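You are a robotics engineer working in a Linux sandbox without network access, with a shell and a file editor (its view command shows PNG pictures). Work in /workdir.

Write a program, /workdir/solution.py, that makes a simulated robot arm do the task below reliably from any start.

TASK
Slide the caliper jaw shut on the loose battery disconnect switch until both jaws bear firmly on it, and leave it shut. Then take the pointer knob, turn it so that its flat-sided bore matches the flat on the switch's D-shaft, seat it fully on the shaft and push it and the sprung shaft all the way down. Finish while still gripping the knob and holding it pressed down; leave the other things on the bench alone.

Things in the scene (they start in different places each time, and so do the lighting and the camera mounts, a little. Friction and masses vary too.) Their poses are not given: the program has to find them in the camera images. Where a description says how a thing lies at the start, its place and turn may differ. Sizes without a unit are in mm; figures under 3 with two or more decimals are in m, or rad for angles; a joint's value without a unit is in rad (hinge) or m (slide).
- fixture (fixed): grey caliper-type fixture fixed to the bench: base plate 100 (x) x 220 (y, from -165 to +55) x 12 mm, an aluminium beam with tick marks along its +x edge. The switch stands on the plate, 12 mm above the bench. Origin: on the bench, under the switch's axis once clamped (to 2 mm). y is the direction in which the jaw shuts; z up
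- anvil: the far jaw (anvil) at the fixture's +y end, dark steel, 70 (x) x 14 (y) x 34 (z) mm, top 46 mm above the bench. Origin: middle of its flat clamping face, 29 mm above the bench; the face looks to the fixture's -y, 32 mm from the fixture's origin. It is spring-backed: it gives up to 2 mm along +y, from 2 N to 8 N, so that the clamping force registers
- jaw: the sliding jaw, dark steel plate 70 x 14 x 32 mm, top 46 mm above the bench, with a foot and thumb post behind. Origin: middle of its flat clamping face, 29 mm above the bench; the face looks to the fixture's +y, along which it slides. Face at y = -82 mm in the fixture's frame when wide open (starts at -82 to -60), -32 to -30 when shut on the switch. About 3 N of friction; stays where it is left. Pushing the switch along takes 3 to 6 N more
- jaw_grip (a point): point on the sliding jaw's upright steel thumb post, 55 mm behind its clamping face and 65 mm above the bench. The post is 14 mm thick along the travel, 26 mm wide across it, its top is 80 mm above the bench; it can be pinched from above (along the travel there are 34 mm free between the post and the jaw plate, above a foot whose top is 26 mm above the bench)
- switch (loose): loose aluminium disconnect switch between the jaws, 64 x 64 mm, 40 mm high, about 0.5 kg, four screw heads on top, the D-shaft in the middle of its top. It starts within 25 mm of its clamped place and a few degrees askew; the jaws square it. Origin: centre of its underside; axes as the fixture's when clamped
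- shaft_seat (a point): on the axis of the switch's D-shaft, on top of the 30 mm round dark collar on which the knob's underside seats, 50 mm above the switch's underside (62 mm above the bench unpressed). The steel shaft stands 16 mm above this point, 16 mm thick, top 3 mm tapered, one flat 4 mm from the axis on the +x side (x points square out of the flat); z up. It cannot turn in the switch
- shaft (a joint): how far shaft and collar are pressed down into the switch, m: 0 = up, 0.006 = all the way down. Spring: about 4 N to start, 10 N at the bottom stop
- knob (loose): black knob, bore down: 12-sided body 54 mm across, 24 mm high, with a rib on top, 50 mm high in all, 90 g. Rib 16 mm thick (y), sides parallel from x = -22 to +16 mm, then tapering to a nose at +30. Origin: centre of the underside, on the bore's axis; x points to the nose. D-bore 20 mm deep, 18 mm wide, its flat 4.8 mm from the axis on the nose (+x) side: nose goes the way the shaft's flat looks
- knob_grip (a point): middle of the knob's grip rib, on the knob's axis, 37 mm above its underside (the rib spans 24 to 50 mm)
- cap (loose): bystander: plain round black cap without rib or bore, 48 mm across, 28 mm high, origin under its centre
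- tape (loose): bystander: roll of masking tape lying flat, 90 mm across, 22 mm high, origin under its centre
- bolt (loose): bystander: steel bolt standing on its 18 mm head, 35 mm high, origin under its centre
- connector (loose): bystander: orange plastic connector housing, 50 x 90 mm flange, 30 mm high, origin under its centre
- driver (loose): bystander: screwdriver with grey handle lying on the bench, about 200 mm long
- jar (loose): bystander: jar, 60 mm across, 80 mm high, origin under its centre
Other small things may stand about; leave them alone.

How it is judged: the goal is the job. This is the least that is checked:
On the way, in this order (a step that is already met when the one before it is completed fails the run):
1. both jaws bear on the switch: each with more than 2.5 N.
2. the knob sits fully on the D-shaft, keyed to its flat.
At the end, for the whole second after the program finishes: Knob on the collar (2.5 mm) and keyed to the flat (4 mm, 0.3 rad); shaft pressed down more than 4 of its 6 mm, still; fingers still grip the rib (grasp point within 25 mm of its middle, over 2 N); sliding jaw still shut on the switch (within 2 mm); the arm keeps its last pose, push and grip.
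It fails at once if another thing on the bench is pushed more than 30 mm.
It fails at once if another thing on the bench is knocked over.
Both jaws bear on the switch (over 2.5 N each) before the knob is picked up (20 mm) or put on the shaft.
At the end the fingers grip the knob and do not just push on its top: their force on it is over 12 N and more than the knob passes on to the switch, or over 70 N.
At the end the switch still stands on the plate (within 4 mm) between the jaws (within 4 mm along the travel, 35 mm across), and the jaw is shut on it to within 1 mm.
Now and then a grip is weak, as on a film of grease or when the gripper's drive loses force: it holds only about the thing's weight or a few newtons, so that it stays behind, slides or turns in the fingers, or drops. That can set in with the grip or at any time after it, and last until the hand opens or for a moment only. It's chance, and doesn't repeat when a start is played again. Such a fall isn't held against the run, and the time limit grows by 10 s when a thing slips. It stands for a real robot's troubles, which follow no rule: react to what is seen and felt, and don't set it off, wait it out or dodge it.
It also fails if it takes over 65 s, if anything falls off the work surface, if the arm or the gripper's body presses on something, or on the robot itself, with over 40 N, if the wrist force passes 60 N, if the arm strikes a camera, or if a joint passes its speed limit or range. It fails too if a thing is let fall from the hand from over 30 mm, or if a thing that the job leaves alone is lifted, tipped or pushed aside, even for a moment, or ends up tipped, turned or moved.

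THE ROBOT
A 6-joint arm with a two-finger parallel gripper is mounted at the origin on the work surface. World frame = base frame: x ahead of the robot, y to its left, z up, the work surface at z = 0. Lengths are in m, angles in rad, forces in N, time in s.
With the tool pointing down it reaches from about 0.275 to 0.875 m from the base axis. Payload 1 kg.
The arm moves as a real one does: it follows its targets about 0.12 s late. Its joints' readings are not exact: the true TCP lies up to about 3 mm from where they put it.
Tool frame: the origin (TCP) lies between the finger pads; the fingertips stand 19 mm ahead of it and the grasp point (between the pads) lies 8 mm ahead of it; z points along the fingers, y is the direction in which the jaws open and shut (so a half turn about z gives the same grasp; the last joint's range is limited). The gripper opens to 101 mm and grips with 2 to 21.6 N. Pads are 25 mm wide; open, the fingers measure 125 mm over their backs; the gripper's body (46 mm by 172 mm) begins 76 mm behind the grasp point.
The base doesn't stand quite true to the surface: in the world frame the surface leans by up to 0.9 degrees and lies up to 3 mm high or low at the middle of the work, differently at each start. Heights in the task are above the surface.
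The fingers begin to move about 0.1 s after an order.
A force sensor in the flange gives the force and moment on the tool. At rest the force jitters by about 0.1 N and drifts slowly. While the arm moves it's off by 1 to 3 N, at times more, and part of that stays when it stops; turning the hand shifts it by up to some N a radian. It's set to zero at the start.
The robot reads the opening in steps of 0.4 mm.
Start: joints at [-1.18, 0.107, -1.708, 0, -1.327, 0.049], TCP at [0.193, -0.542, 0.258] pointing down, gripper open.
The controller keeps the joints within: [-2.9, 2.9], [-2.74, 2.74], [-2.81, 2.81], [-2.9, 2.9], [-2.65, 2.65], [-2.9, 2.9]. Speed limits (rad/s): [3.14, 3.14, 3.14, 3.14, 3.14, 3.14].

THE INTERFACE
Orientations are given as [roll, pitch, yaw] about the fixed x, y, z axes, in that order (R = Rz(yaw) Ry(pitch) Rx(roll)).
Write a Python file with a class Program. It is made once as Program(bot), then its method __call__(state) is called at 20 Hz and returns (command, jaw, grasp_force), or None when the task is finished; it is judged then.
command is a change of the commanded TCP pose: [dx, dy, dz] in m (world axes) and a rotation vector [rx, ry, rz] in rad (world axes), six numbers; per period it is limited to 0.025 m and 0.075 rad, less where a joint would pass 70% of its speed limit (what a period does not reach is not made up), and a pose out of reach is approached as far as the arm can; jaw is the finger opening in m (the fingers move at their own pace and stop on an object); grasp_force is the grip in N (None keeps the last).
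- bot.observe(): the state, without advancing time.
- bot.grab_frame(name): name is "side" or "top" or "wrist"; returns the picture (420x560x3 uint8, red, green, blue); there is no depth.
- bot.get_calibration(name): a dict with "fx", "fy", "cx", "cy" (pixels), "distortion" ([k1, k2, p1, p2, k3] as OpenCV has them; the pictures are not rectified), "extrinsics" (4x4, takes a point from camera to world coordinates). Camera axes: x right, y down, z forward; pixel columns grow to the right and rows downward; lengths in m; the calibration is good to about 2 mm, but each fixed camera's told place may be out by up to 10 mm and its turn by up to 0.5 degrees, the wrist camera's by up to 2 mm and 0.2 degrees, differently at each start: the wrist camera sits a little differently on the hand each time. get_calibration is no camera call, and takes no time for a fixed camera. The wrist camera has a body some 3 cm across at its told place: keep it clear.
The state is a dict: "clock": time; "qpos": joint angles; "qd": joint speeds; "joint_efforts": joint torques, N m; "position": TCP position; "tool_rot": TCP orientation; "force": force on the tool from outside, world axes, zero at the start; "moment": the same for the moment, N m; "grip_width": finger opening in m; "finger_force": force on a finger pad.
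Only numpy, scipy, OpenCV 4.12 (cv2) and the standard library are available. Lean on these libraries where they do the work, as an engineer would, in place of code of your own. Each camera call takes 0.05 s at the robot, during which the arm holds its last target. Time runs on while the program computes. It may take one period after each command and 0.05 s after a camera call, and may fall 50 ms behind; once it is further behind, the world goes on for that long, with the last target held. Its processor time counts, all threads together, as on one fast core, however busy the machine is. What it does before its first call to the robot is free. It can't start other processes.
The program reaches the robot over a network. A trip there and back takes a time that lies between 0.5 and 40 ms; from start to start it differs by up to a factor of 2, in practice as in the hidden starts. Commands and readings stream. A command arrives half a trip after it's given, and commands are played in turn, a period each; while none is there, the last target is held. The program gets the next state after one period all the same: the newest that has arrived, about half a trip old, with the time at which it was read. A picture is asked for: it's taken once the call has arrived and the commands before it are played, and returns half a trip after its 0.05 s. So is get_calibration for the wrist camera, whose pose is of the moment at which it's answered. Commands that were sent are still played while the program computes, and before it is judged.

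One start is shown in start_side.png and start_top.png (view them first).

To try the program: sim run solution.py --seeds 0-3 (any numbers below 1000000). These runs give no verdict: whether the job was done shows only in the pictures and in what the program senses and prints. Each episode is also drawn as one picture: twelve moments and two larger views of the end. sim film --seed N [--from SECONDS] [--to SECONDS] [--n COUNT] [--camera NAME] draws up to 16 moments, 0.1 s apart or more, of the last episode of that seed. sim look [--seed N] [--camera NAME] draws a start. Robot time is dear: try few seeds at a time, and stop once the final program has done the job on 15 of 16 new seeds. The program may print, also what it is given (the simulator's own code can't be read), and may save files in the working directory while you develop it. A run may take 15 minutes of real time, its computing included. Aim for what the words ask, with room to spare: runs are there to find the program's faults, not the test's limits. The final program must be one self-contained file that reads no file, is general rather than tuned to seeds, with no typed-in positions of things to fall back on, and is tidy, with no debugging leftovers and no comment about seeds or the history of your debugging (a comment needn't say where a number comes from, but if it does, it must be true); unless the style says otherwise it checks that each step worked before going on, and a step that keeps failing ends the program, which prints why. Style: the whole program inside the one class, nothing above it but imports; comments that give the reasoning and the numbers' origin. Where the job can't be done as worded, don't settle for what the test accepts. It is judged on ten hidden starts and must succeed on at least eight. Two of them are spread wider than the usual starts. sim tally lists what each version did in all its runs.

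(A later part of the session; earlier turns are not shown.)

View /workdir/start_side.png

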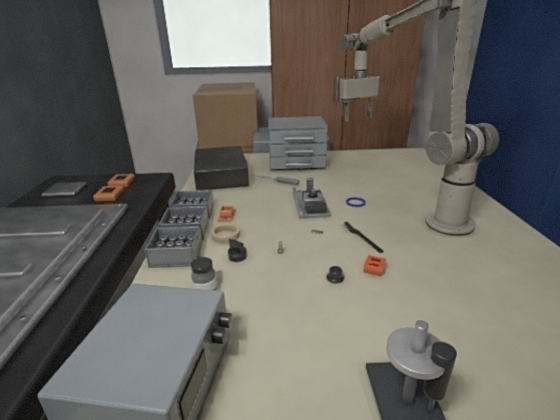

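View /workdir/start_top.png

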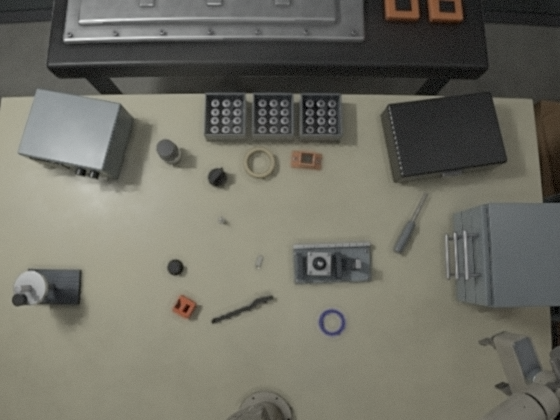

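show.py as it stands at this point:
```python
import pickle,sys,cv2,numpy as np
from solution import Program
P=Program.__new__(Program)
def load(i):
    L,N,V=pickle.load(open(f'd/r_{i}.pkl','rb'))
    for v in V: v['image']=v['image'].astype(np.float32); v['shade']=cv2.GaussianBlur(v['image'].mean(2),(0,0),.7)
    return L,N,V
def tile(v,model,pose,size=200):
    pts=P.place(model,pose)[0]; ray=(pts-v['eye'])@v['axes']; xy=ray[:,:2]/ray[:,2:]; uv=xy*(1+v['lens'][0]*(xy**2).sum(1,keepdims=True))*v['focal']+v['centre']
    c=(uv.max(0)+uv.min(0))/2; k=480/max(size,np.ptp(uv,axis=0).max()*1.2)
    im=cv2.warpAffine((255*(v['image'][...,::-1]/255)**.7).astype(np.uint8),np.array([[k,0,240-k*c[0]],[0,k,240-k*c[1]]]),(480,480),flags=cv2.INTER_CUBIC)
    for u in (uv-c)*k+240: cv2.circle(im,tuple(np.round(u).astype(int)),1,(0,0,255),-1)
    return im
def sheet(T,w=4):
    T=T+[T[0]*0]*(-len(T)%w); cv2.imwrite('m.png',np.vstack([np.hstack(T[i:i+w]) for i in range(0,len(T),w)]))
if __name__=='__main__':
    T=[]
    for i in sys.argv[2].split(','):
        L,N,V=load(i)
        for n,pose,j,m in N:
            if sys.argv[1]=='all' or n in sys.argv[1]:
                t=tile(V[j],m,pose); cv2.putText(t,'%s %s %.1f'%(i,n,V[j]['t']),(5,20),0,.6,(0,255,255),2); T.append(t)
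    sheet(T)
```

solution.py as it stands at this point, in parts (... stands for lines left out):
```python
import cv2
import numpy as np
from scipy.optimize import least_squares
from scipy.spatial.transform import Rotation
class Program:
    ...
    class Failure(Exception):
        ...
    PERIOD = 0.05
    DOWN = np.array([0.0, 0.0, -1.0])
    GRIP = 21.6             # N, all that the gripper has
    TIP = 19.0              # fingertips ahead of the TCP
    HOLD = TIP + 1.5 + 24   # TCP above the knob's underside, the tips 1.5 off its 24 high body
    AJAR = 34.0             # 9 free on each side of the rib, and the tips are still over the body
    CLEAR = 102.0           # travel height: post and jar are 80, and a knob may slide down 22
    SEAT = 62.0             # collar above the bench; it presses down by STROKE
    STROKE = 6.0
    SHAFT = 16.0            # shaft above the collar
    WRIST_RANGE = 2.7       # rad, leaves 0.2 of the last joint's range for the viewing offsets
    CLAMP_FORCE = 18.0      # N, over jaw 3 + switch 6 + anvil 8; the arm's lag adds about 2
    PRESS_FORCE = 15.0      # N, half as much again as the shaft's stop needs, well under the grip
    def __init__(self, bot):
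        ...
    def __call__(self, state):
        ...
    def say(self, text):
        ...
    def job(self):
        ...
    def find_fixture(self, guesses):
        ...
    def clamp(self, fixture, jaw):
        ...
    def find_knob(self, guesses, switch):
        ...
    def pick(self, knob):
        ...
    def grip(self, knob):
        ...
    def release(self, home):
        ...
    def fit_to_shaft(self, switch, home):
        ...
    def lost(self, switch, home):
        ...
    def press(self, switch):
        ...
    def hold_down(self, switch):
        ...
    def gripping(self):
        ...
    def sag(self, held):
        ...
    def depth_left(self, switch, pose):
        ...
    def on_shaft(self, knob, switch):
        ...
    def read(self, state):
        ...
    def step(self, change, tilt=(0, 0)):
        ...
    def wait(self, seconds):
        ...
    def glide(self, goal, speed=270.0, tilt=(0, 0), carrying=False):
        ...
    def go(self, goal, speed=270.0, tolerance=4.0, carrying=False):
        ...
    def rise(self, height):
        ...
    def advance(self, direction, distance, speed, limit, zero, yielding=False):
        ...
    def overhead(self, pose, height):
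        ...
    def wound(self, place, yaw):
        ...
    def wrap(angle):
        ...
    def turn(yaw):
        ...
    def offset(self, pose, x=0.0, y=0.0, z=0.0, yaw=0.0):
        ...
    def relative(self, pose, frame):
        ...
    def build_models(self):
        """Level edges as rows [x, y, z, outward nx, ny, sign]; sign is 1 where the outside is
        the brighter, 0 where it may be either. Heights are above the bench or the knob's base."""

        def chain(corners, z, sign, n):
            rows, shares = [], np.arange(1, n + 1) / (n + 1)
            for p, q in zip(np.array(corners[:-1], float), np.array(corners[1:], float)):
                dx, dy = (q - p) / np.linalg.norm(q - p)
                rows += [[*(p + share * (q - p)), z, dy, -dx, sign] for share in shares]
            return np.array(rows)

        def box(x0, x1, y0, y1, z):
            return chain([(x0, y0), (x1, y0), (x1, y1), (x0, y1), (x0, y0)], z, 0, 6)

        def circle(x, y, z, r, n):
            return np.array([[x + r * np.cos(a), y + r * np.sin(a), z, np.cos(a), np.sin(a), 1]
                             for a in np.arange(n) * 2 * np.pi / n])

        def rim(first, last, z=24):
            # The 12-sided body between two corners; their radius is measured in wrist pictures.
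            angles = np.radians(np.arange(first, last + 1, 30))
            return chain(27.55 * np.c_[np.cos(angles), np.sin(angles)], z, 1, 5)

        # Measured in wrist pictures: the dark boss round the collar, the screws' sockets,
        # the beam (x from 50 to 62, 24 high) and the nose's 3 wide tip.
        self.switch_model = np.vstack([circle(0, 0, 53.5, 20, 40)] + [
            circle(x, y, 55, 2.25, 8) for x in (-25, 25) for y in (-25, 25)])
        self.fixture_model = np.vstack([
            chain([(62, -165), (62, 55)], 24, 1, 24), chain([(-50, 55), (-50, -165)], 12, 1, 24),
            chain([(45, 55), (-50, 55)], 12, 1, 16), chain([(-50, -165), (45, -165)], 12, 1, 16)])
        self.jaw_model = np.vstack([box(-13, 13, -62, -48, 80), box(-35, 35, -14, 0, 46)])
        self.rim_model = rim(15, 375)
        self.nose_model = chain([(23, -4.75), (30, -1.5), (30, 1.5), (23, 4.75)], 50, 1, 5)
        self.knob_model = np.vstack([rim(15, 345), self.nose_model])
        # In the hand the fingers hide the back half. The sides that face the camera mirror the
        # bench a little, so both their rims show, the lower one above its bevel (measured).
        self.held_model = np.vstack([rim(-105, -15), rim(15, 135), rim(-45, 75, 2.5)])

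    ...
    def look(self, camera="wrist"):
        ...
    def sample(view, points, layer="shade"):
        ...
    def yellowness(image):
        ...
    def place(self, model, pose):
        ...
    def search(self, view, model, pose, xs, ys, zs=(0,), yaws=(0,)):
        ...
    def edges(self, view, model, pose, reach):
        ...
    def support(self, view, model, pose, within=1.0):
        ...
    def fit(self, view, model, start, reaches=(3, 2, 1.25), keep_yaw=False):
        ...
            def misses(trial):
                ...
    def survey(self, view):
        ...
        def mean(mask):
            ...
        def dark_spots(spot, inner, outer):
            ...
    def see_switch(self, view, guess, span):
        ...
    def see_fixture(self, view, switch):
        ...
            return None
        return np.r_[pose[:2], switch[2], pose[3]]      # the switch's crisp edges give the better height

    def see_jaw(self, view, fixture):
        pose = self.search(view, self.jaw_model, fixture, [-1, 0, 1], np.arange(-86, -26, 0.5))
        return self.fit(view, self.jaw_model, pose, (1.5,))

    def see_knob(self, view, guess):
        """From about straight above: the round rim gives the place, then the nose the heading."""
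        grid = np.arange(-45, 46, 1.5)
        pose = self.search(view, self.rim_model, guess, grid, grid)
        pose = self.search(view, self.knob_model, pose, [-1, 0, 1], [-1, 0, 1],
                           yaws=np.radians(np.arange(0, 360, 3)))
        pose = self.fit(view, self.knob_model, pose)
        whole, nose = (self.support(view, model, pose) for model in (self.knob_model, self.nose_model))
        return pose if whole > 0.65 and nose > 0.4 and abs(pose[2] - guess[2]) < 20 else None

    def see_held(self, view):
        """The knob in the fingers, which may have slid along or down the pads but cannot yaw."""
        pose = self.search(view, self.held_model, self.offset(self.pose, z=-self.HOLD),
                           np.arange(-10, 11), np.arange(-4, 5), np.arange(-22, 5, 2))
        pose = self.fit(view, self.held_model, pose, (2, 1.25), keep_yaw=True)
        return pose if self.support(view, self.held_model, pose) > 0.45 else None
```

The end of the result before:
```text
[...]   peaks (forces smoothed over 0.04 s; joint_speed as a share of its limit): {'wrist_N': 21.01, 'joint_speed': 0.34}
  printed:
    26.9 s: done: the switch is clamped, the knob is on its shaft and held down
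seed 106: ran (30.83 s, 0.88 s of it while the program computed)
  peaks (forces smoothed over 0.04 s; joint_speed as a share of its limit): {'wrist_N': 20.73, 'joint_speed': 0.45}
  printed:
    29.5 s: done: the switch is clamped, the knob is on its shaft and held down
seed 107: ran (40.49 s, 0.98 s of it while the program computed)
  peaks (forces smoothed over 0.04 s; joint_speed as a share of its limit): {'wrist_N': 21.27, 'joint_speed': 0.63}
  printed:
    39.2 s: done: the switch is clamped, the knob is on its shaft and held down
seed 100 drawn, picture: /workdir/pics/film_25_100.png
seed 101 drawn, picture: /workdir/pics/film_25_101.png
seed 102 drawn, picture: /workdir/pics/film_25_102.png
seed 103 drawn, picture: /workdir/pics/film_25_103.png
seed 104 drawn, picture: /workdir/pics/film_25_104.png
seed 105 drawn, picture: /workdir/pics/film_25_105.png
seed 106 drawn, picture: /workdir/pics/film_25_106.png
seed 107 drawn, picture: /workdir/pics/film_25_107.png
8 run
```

```bash
cd /workdir; cat > ends.py <<'E'
import cv2,numpy as np,sys,glob
T=[]
for s in range(int(sys.argv[1]),int(sys.argv[2])+1):
    im=cv2.imread(glob.glob(f'pics/film_*_{s}.png')[0]); t=cv2.resize(im[775:1075,200:600],(480,360)); t=(255*(t/255)**.7).astype(np.uint8); cv2.putText(t,str(s),(5,25),0,.8,(0,0,255),2); T.append(t)
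cv2.imwrite('m.png',np.vstack([np.hstack(T[i:i+4]) for i in range(0,len(T),4)]))
E
python3 ends.py 100 107; sim film --seed 107 --from 11 --to 31 --n 16 --camera wrist; sim tally | tail -4
```

View /workdir/m.png

View /workdir/pics/part_3_107.png

```text
picture: /workdir/pics/part_3_107.png
version 9, inj.py: 1 runs, on seeds 10; peak wrist force 19 N, highest fall 0 mm, largest shift of a thing to be left alone 0 mm
version 10, inj.py: 1 runs, on seeds 10; peak wrist force 19 N, highest fall 0 mm, largest shift of a thing to be left alone 0 mm
version 11, inj.py: 1 runs, on seeds 11; peak wrist force 19 N, highest fall 11 mm, largest shift of a thing to be left alone 0 mm
version 12, solution.py as it stands: 8 runs, on seeds 100-107; peak wrist force 23 N, highest fall 0 mm, largest shift of a thing to be left alone 0 mm
```

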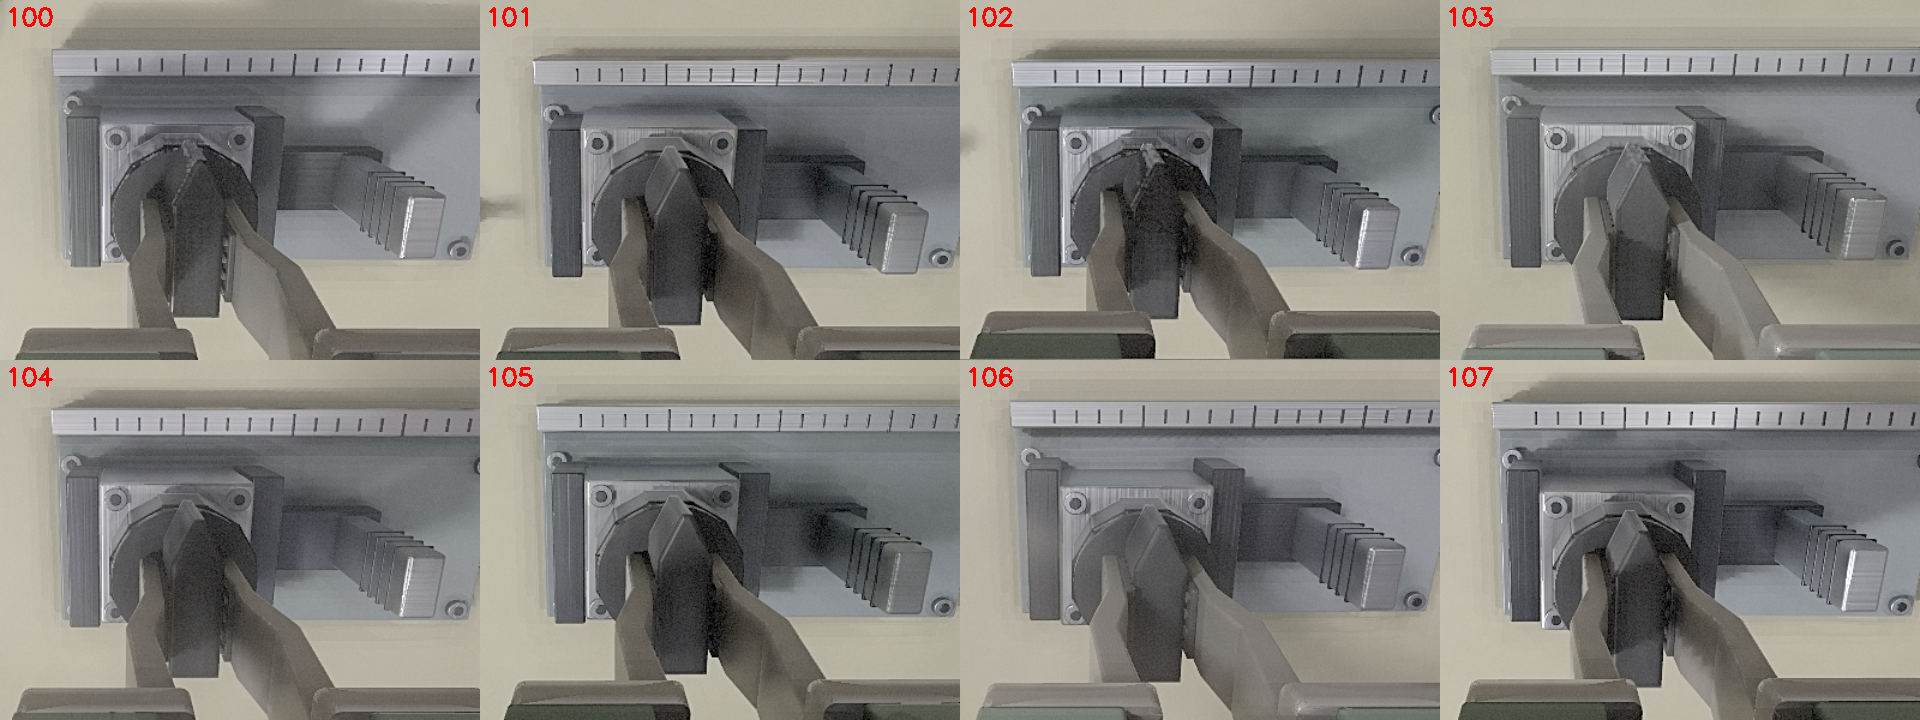

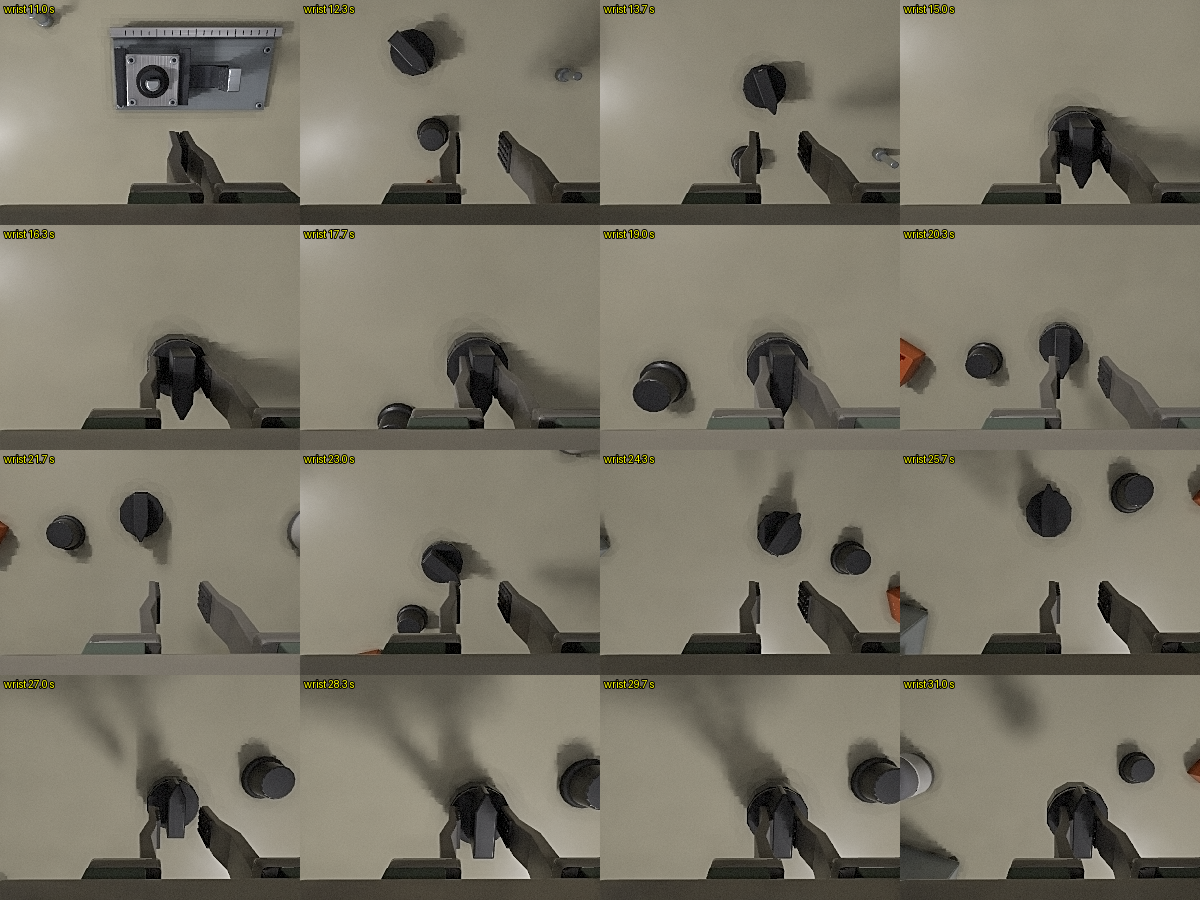

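```bash
cd /workdir; sim run solution.py --seeds 108-115 | grep -v drawn; python3 ends.py 108 115; sim tally
```

View /workdir/m.png

```text
seed 108: ran (27.97 s, 1.19 s of it while the program computed)
  peaks (forces smoothed over 0.04 s; joint_speed as a share of its limit): {'wrist_N': 19.46, 'joint_speed': 0.28}
  printed:
    26.6 s: done: the switch is clamped, the knob is on its shaft and held down
seed 109: ran (37.19 s, 1.77 s of it while the program computed)
  peaks (forces smoothed over 0.04 s; joint_speed as a share of its limit): {'wrist_N': 43.19, 'joint_speed': 0.47}
  printed:
    35.9 s: stopped: the arm does not reach the pose it is sent to
seed 110: ran (28.82 s, 0.97 s of it while the program computed)
  peaks (forces smoothed over 0.04 s; joint_speed as a share of its limit): {'wrist_N': 19.1, 'joint_speed': 0.29}
  printed:
    27.5 s: done: the switch is clamped, the knob is on its shaft and held down
seed 111: ran (29.47 s, 0.95 s of it while the program computed)
  peaks (forces smoothed over 0.04 s; joint_speed as a share of its limit): {'wrist_N': 21.41, 'joint_speed': 0.48}
  printed:
    28.1 s: done: the switch is clamped, the knob is on its shaft and held down
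seed 112: ran (28.37 s, 0.83 s of it while the program computed)
  peaks (forces smoothed over 0.04 s; joint_speed as a share of its limit): {'wrist_N': 19.71, 'joint_speed': 0.48}
  printed:
    27.1 s: done: the switch is clamped, the knob is on its shaft and held down
seed 113: ran (31.38 s, 0.8 s of it while the program computed)
  peaks (forces smoothed over 0.04 s; joint_speed as a share of its limit): {'wrist_N': 20.57, 'joint_speed': 0.46}
  printed:
    30.1 s: done: the switch is clamped, the knob is on its shaft and held down
seed 114: ran (29.51 s, 0.81 s of it while the program computed)
  peaks (forces smoothed over 0.04 s; joint_speed as a share of its limit): {'wrist_N': 22.46, 'joint_speed': 0.6}
  printed:
    28.2 s: done: the switch is clamped, the knob is on its shaft and held down
seed 115: ran (28.67 s, 1.0 s of it while the program computed)
  peaks (forces smoothed over 0.04 s; joint_speed as a share of its limit): {'wrist_N': 20.41, 'joint_speed': 0.28}
  printed:
    27.3 s: done: the switch is clamped, the knob is on its shaft and held down
8 run
version 1, p0.py: 1 runs, on seeds 0; peak wrist force 0 N, highest fall 0 mm, largest shift of a thing to be left alone 0 mm
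version 2, p1.py: 3 runs, on seeds 0-2; peak wrist force 2 N, highest fall 0 mm, largest shift of a thing to be left alone 0 mm
version 3, dev.py: 2 runs, on seeds 0-1; peak wrist force 20 N, highest fall 0 mm, largest shift of a thing to be left alone 0 mm
version 4, dev.py: 4 runs, on seeds 2-5; peak wrist force 20 N, highest fall 0 mm, largest shift of a thing to be left alone 0 mm
version 5, inj.py: 1 runs, on seeds 6; peak wrist force 19 N, highest fall 63 mm, largest shift of a thing to be left alone 0 mm
version 6, inj.py: 1 runs, on seeds 7; peak wrist force 20 N, highest fall 4 mm, largest shift of a thing to be left alone 0 mm
version 7, inj.py: 1 runs, on seeds 8; peak wrist force 21 N, highest fall 0 mm, largest shift of a thing to be left alone 0 mm
version 8, inj.py: 1 runs, on seeds 9; peak wrist force 22 N, highest fall 0 mm, largest shift of a thing to be left alone 0 mm
version 9, inj.py: 1 runs, on seeds 10; peak wrist force 19 N, highest fall 0 mm, largest shift of a thing to be left alone 0 mm
version 10, inj.py: 1 runs, on seeds 10; peak wrist force 19 N, highest fall 0 mm, largest shift of a thing to be left alone 0 mm
version 11, inj.py: 1 runs, on seeds 11; peak wrist force 19 N, highest fall 11 mm, largest shift of a thing to be left alone 0 mm
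version 12, solution.py as it stands: 16 runs, on seeds 100-115; peak wrist force 43 N, highest fall 0 mm, largest shift of a thing to be left alone 0 mm
```

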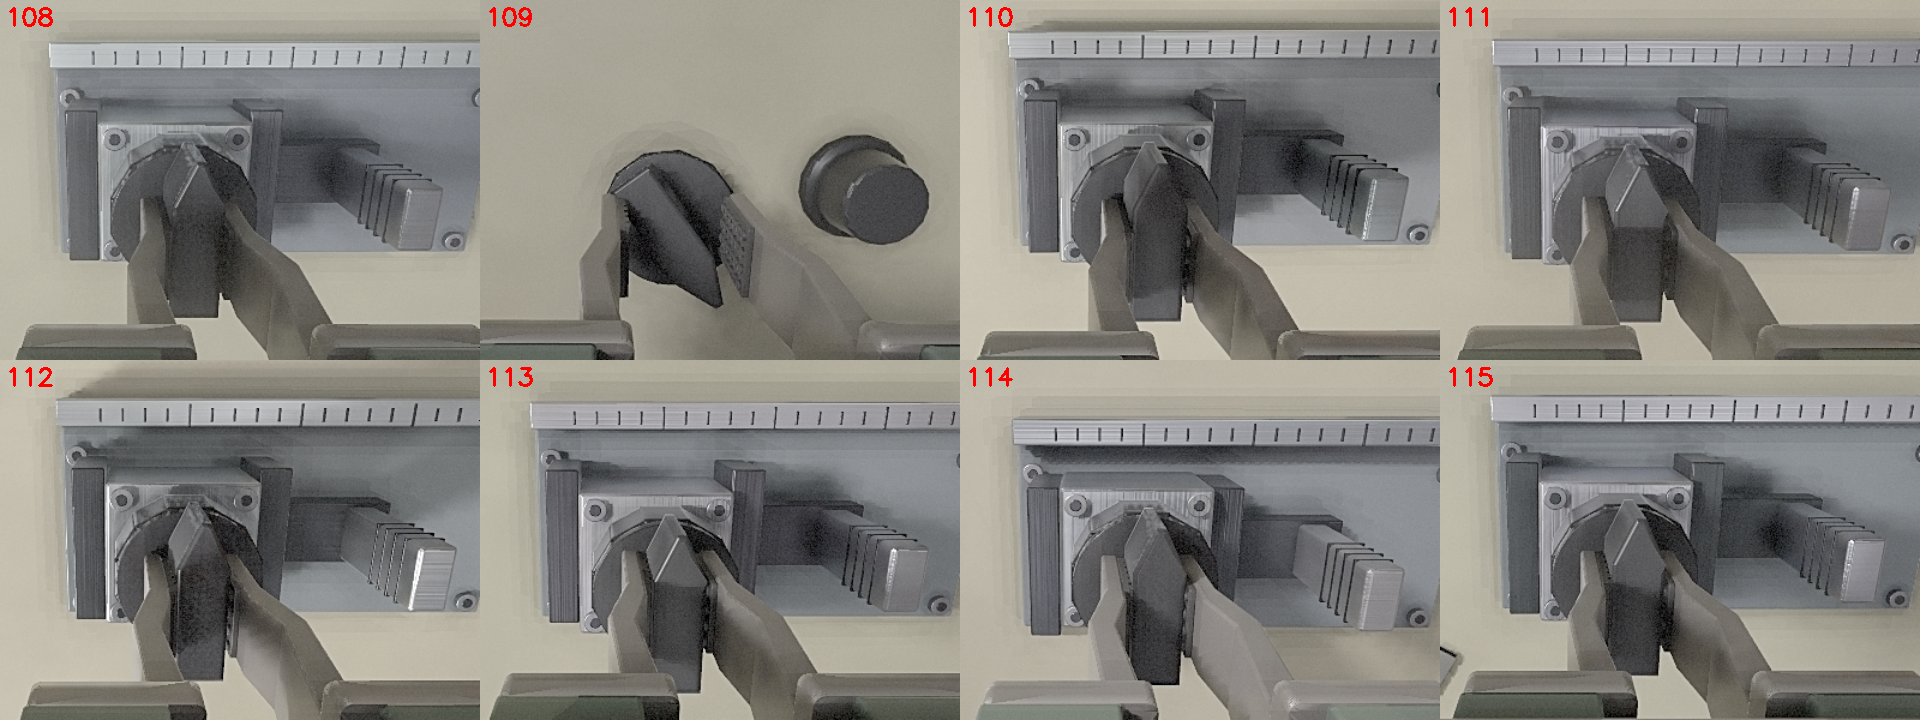

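```bash
cd /workdir; cp solution.py sol_v12.py; sim film --seed 109 --from 11 --to 35 --n 16 --camera wrist;  (cat sol_notes.py; echo "VERB=0"; cat wrap.txt) > dev.py; sim run dev.py --seeds 109
```

View /workdir/pics/part_4_109.png

```text
picture: /workdir/pics/part_4_109.png
seed 109: stopped at 65.00 s: out of time (65.0 s, 1.77 s of it while the program computed)
  peaks (forces smoothed over 0.04 s; joint_speed as a share of its limit): {'wrist_N': 20.41, 'joint_speed': 0.47}
  printed:
    2.9 switch [450.28 -89.26   2.64  -0.12] 1.0
    2.9 fixture [451.01 -85.39   1.14  -0.12] 1.0
    2.9 jaw [ 442.19 -150.66    1.58   -0.11] 0.85
    10.6 switch [451.13 -82.79   2.67  -0.12] 1.0
    10.6 jaw [ 446.69 -114.92    1.33   -0.11] 0.83
    10.6 clamped 2.6 0.0 0.43 [ -1.17 -19.96  -7.61]
    12.7 knob [559.96 233.19  -1.65   4.33] [0.31, 0.67]
    14.0 knob [532.44 311.84  -1.     3.56] [0.7, 0.2]
    16.6 knob [ 711.82 -180.77   -5.19    1.  ] [0.37, 0.8]
    19.9 knob [695.27 527.12   6.86   3.68] [0.27, 0.67]
    29.7 knob [559.99 234.5   -6.66   4.24] [0.34, 0.6]
    31.1 knob [531.67 312.76  -0.85   3.44] [0.77, 0.6]
    35.3 touch [ 1.93  0.38 41.4   0.  ]
    36.1 grip [-3.13 -0.54  1.83 -0.  ] 15.82 11.75
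    36.1 s: no firm grip on the rib, closing again
    38.5 touch [ 1.6  0.4 41.4  0. ]
    39.4 grip [-3.22 -0.63  1.08 -0.  ] 16.19 21.24
    43.9 knob [534.98 297.06  -0.97   2.57] [0.97, 0.87]
    48.0 knob [536.09 298.7   -1.92   2.57] [1.0, 1.0]
    51.1 touch [-1.1  -1.64 42.64  0.  ]
    51.9 grip [ 1.6   2.62  1.54 -0.  ] 15.82 14.58
    51.9 s: no firm grip on the rib, closing again
    54.1 touch [-0.57 -1.12 42.63  0.  ]
    55.0 grip [ 1.41  2.32  1.16 -0.  ] 15.82 9.07
    55.0 s: no firm grip on the rib, closing again
    57.1 touch [-0.35 -0.77 42.64  0.  ]
    58.0 grip [ 1.21  2.37  1.23 -0.  ] 15.82 21.58
    58.7 held [538.42 298.4   14.31   2.57] [0.56, [-1.8, -0.29, 0.12, -0.0]]
    63.0 switch [451.15 -82.73   3.19  -0.12] 0.99
    63.0 held [376.11 -64.62 104.98  -0.12] [0.76, [-1.56, -0.85, 0.62, 0.0]]
seed 109 drawn, picture: /workdir/pics/film_34_109.png
1 run
```

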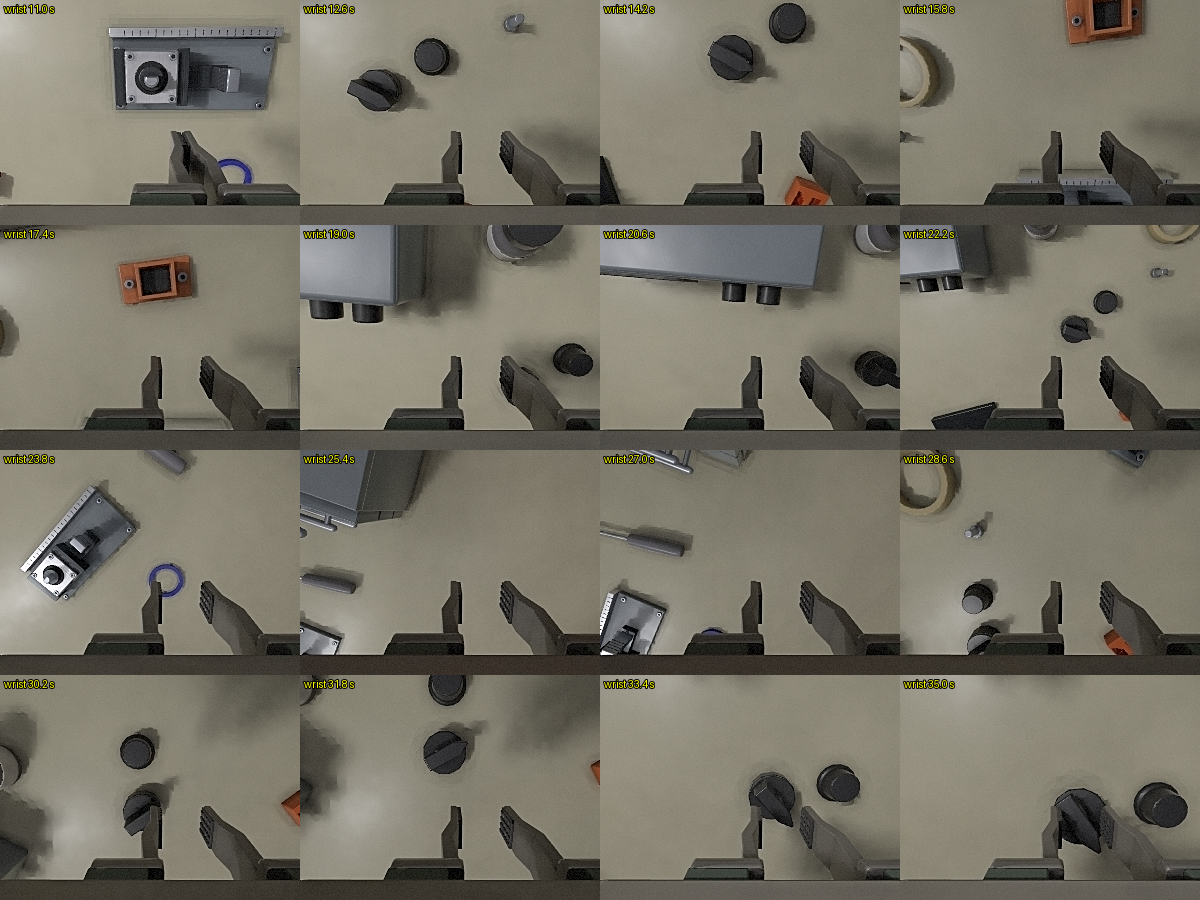

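```bash
cd /workdir; (cat sol_notes.py; echo "VERB=0"; cat wrap.txt; cat <<'E'

_B2=Program
class Program(_B2):
    def job(s):
        f,k=s.survey(s.look('top')); s.opening=34.
        for g in k[:2]:
            for x,y in ((0,0),(12,12),(-12,12),(-12,-12),(12,-12)):
                yield from s.go(s.overhead(g+[x,y,0,0],130),tolerance=30); s.see_knob(s.look(),g)
        s.opening=0.
        for i in range(20):
            yield from s.wait(.05); print(round(s.width),round(s.state['finger_force']),end='; ')
E
) > inj.py; sim run inj.py --seeds 109
python3 - <<'E'
s=open('/workdir/solution.py').read()
def rep(a,b):
    global s
    assert s.count(a)==1,a
    s=s.replace(a,b)
a=s.index("    def see_knob"); b=s.index("    def see_held")
s=s[:a]+'''    def see_body(self, view, guess):
        """The knob's body from about straight above; its yaw is known only to a twelfth of a turn.
        The cap's and the jar's outlines have other sizes and do not fit."""
        grid = np.arange(-45, 46, 1.5)
        pose = self.search(view, self.rim_model, guess, grid, grid)
        pose = self.search(view, self.rim_model, pose, [-1, 0, 1], [-1, 0, 1], [-6, 0, 6],
                           np.radians(np.arange(-15, 15, 5)))
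        pose = self.fit(view, self.rim_model, pose)
        return pose if self.support(view, self.rim_model, pose) > 0.65 and abs(pose[2] - guess[2]) < 18 else None

    def see_nose(self, view, body):
        """The whole knob's pose. The nose's tip stands out beyond the rim as a narrow dark
        streak; neither the rim nor a shadow has brighter ground close by on both sides."""
        yaws = np.radians(np.arange(0, 360, 2))
        probes = np.array([[x, y, 50] for y in (0, -6, 6) for x in (27, 28, 29)])
        points = np.array([probes @ self.turn(yaw).T for yaw in yaws]) + body[:3]
        tip, right, left = np.log(self.sample(view, points) + 8).reshape(-1, 3, 3).mean(2).T
        streak = np.minimum(left, right) - tip
        best = yaws[streak.argmax()]
        rival = streak[abs(self.wrap(yaws - best)) > 0.35].max()
        self.dbg = (streak.max(), rival)
        if streak.max() < max(0.12, 1.5 * rival):
            return None
        # The nose stands over the middle of one of the twelve sides.
        yaw = best + self.wrap(12 * (body[3] - best)) / 12
        return self.fit(view, self.knob_model, np.r_[body[:3], yaw], (2, 1.25))

'''+s[b:]
rep("""        self.nose_model = chain([(23, -4.75), (30, -1.5), (30, 1.5), (23, 4.75)], 50, 1, 5)
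        self.knob_model = np.vstack([rim(15, 345), self.nose_model])
""","""        self.knob_model = np.vstack([rim(15, 345), chain([(25, -3.8), (30, -1.5), (30, 1.5), (25, 3.8)], 50, 1, 5)])
""")
open('/workdir/solution.py','w').write(s)
E
cat > kn.py <<'E'
from show import *
import glob
np.set_printoptions(precision=2,suppress=True,linewidth=200)
P.build_models(); T=[]
for f in sorted(glob.glob('d/r_*')):
    L,N,V=load(f[4:-4]); print(f)
    for n,pose,j,m in N:
        if n!='knob': continue
        b=P.see_body(V[j],np.r_[V[j]['eye'][:2],62*(pose[2]>40),.3])
        if b is None: print('   none',pose); T.append(cv2.resize(tile(V[j],P.rim_model,pose),(240,240))//2); continue
        k=P.see_nose(V[j],b); print('  off %.0f sup %.2f'%(np.hypot(*(b[:2]-V[j]['eye'][:2])),P.support(V[j],P.rim_model,b)),np.array(P.dbg),k,'was',pose)
        T.append(cv2.resize(tile(V[j],P.knob_model,b if k is None else k,150),(240,240),interpolation=cv2.INTER_AREA))
sheet(T,8)
E
python3 kn.py
```

View /workdir/m.png

```text
seed 109: ran (16.17 s, 1.03 s of it while the program computed)
  peaks (forces smoothed over 0.04 s; joint_speed as a share of its limit): {'wrist_N': 0.85, 'joint_speed': 0.34}
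  printed:
    3.9 knob [565.77 229.26  -1.4    4.21] [0.31, 0.33]
    5.0 knob [561.36 235.11  -7.43   4.49] [0.34, 0.4]
    6.1 knob [566.37 230.61  -1.24   3.98] [0.36, 0.67]
    7.1 knob [562.01 231.11  -7.26   4.6 ] [0.34, 0.53]
    8.2 knob [566.52 228.15   0.59   4.21] [0.4, 0.67]
    9.6 knob [532.61 311.75  -1.39   3.59] [0.77, 0.47]
    10.6 knob [532.69 312.01  -1.08   3.58] [0.8, 0.4]
    11.7 knob [532.19 312.07   0.08   4.93] [0.8, 0.73]
    12.7 knob [532.12 311.4   -0.04   3.39] [0.83, 0.67]
    13.8 knob [532.86 311.66  -0.84   3.64] [0.74, 0.4]
    34 0; 34 0; 32 0; 27 0; 21 0; 14 0; 7 0; 2 0; 1 0; 0 0; 0 0; 0 0; 0 0; 0 0; 0 0; 0 0; 0 0; 0 0; 0 0; 0 0; 14.8 s: done: the switch is clamped, the knob is on its shaft and held down
    id 72805
seed 109 drawn, picture: /workdir/pics/film_35_109.png
1 run
d/r_1617.pkl
  off 9 sup 0.90 [0.36 0.09] [513.39 127.92   1.23   4.49] was [513.42 127.88   0.3    4.49]
  off 2 sup 0.93 [0.6  0.05] [514.86 127.08   1.6    4.48] was [514.85 127.04   0.55  -1.8 ]
d/r_48102.pkl
  off 12 sup 0.90 [0.94 0.05] [449.75 346.18   5.28   1.29] was [449.73 346.17   5.2    1.29]
  off 3 sup 0.95 [1.   0.09] [448.74 343.91   4.8    1.29] was [448.73 343.89   4.91   1.29]
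d/r_48462.pkl
   none [455.28 293.52  -7.28   4.74]
  off 6 sup 0.93 [0.69 0.09] [673.25 243.6   -2.8    1.54] was [673.27 243.61  -2.8    1.54]
  off 1 sup 0.90 [0.68 0.09] [673.67 243.07  -3.22   1.54] was [673.68 243.08  -3.17   1.54]
d/r_67103.pkl
  off 12 sup 0.92 [0.99 0.15] [517.37 203.22  -0.84   1.79] was [517.34 203.27  -1.92   1.79]
  off 2 sup 0.93 [1.04 0.06] [517.15 201.48  -1.48   1.79] was [517.13 201.48  -2.63   1.79]
d/r_71768.pkl
  off 14 sup 0.92 [0.81 0.18] [535.76 214.33  -5.03   5.41] was [535.78 214.33  -5.1    5.41]
  off 1 sup 0.95 [0.65 0.07] [536.64 215.55  -5.47   5.4 ] was [536.64 215.52  -5.4    5.4 ]
  off 1 sup 0.92 [0.93 0.76] None was [ 545.98 -174.43   59.     -0.33]
d/r_72805.pkl
   none [565.77 229.26  -1.4    4.21]
   none [561.36 235.11  -7.43   4.49]
   none [566.37 230.61  -1.24   3.98]
   none [562.01 231.11  -7.26   4.6 ]
   none [566.52 228.15   0.59   4.21]
  off 24 sup 0.82 [0.32 0.14] [532.62 311.79  -1.7    3.61] was [532.61 311.75  -1.39   3.59]
  off 10 sup 0.88 [0.29 0.07] [532.79 312.12  -1.83   4.09] was [532.69 312.01  -1.08   3.58]
  off 23 sup 0.80 [0.34 0.24] None was [532.19 312.07   0.08   4.93]
  off 40 sup 0.85 [0.77 0.28] [532.5  311.8   -1.57   4.08] was [532.12 311.4   -0.04   3.39]
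  off 34 sup 0.82 [0.47 0.37] None was [532.86 311.66  -0.84   3.64]
d/r_78018.pkl
  off 10 sup 0.93 [0.41 0.05] [619.42 276.57  -1.48   4.23] was [619.41 276.54  -1.32   4.23]
  off 11 sup 0.92 [0.55 0.06] [609.32 271.29  -1.34   5.02] was [609.33 271.29  -1.32   5.02]
  off 3 sup 0.90 [0.7  0.06] [610.75 274.52  -1.07   5.03] was [610.77 274.52  -0.96  -1.25]
d/r_79430.pkl
  off 9 sup 0.92 [0.89 0.11] [635.78 318.52   3.33   2.13] was [635.77 318.52   3.37   2.13]
  off 2 sup 0.95 [0.87 0.06] [636.46 317.16   2.62   2.13] was [636.44 317.19   2.74   2.13]
   none [540.93 121.5    5.97   4.95]
  off 9 sup 0.95 [1.03 0.07] [622.61 211.62   2.65   1.61] was [622.61 211.6    2.62   1.6 ]
  off 2 sup 0.97 [0.99 0.11] [622.04 209.62   2.45   1.61] was [622.05 209.59   2.42   7.89]
d/r_91833.pkl
  off 8 sup 0.92 [0.47 0.05] [584.32 137.48   0.4    5.04] was [584.32 137.44  -0.66   5.04]
  off 2 sup 0.95 [0.5  0.07] [585.92 138.83   0.44   5.05] was [585.94 138.82  -0.65  -1.24]
d/r_92536.pkl
  off 9 sup 0.92 [0.51 0.11] [667.5  210.48   0.53   5.28] was [667.51 210.45   0.52   5.28]
  off 2 sup 0.93 [0.57 0.07] [669.67 210.95   0.34   5.27] was [669.68 210.95   0.37  -1.01]
  off 5 sup 0.93 [0.64 0.06] [674.87 212.96   0.45   5.28] was [674.85 213.     0.45  -1.  ]
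  off 0 sup 0.93 [0.61 0.05] [675.01 213.22   0.68   5.28] was [675.01 213.23   0.58  -1.01]
d/r_98568.pkl
  off 6 sup 0.93 [1.03 0.1 ] [503.33 279.12   2.08   0.05] was [503.38 279.13   1.06   0.05]
  off 1 sup 0.95 [1.05 0.07] [503.13 279.23   1.42   0.04] was [503.16 279.22   0.48   0.04]
```

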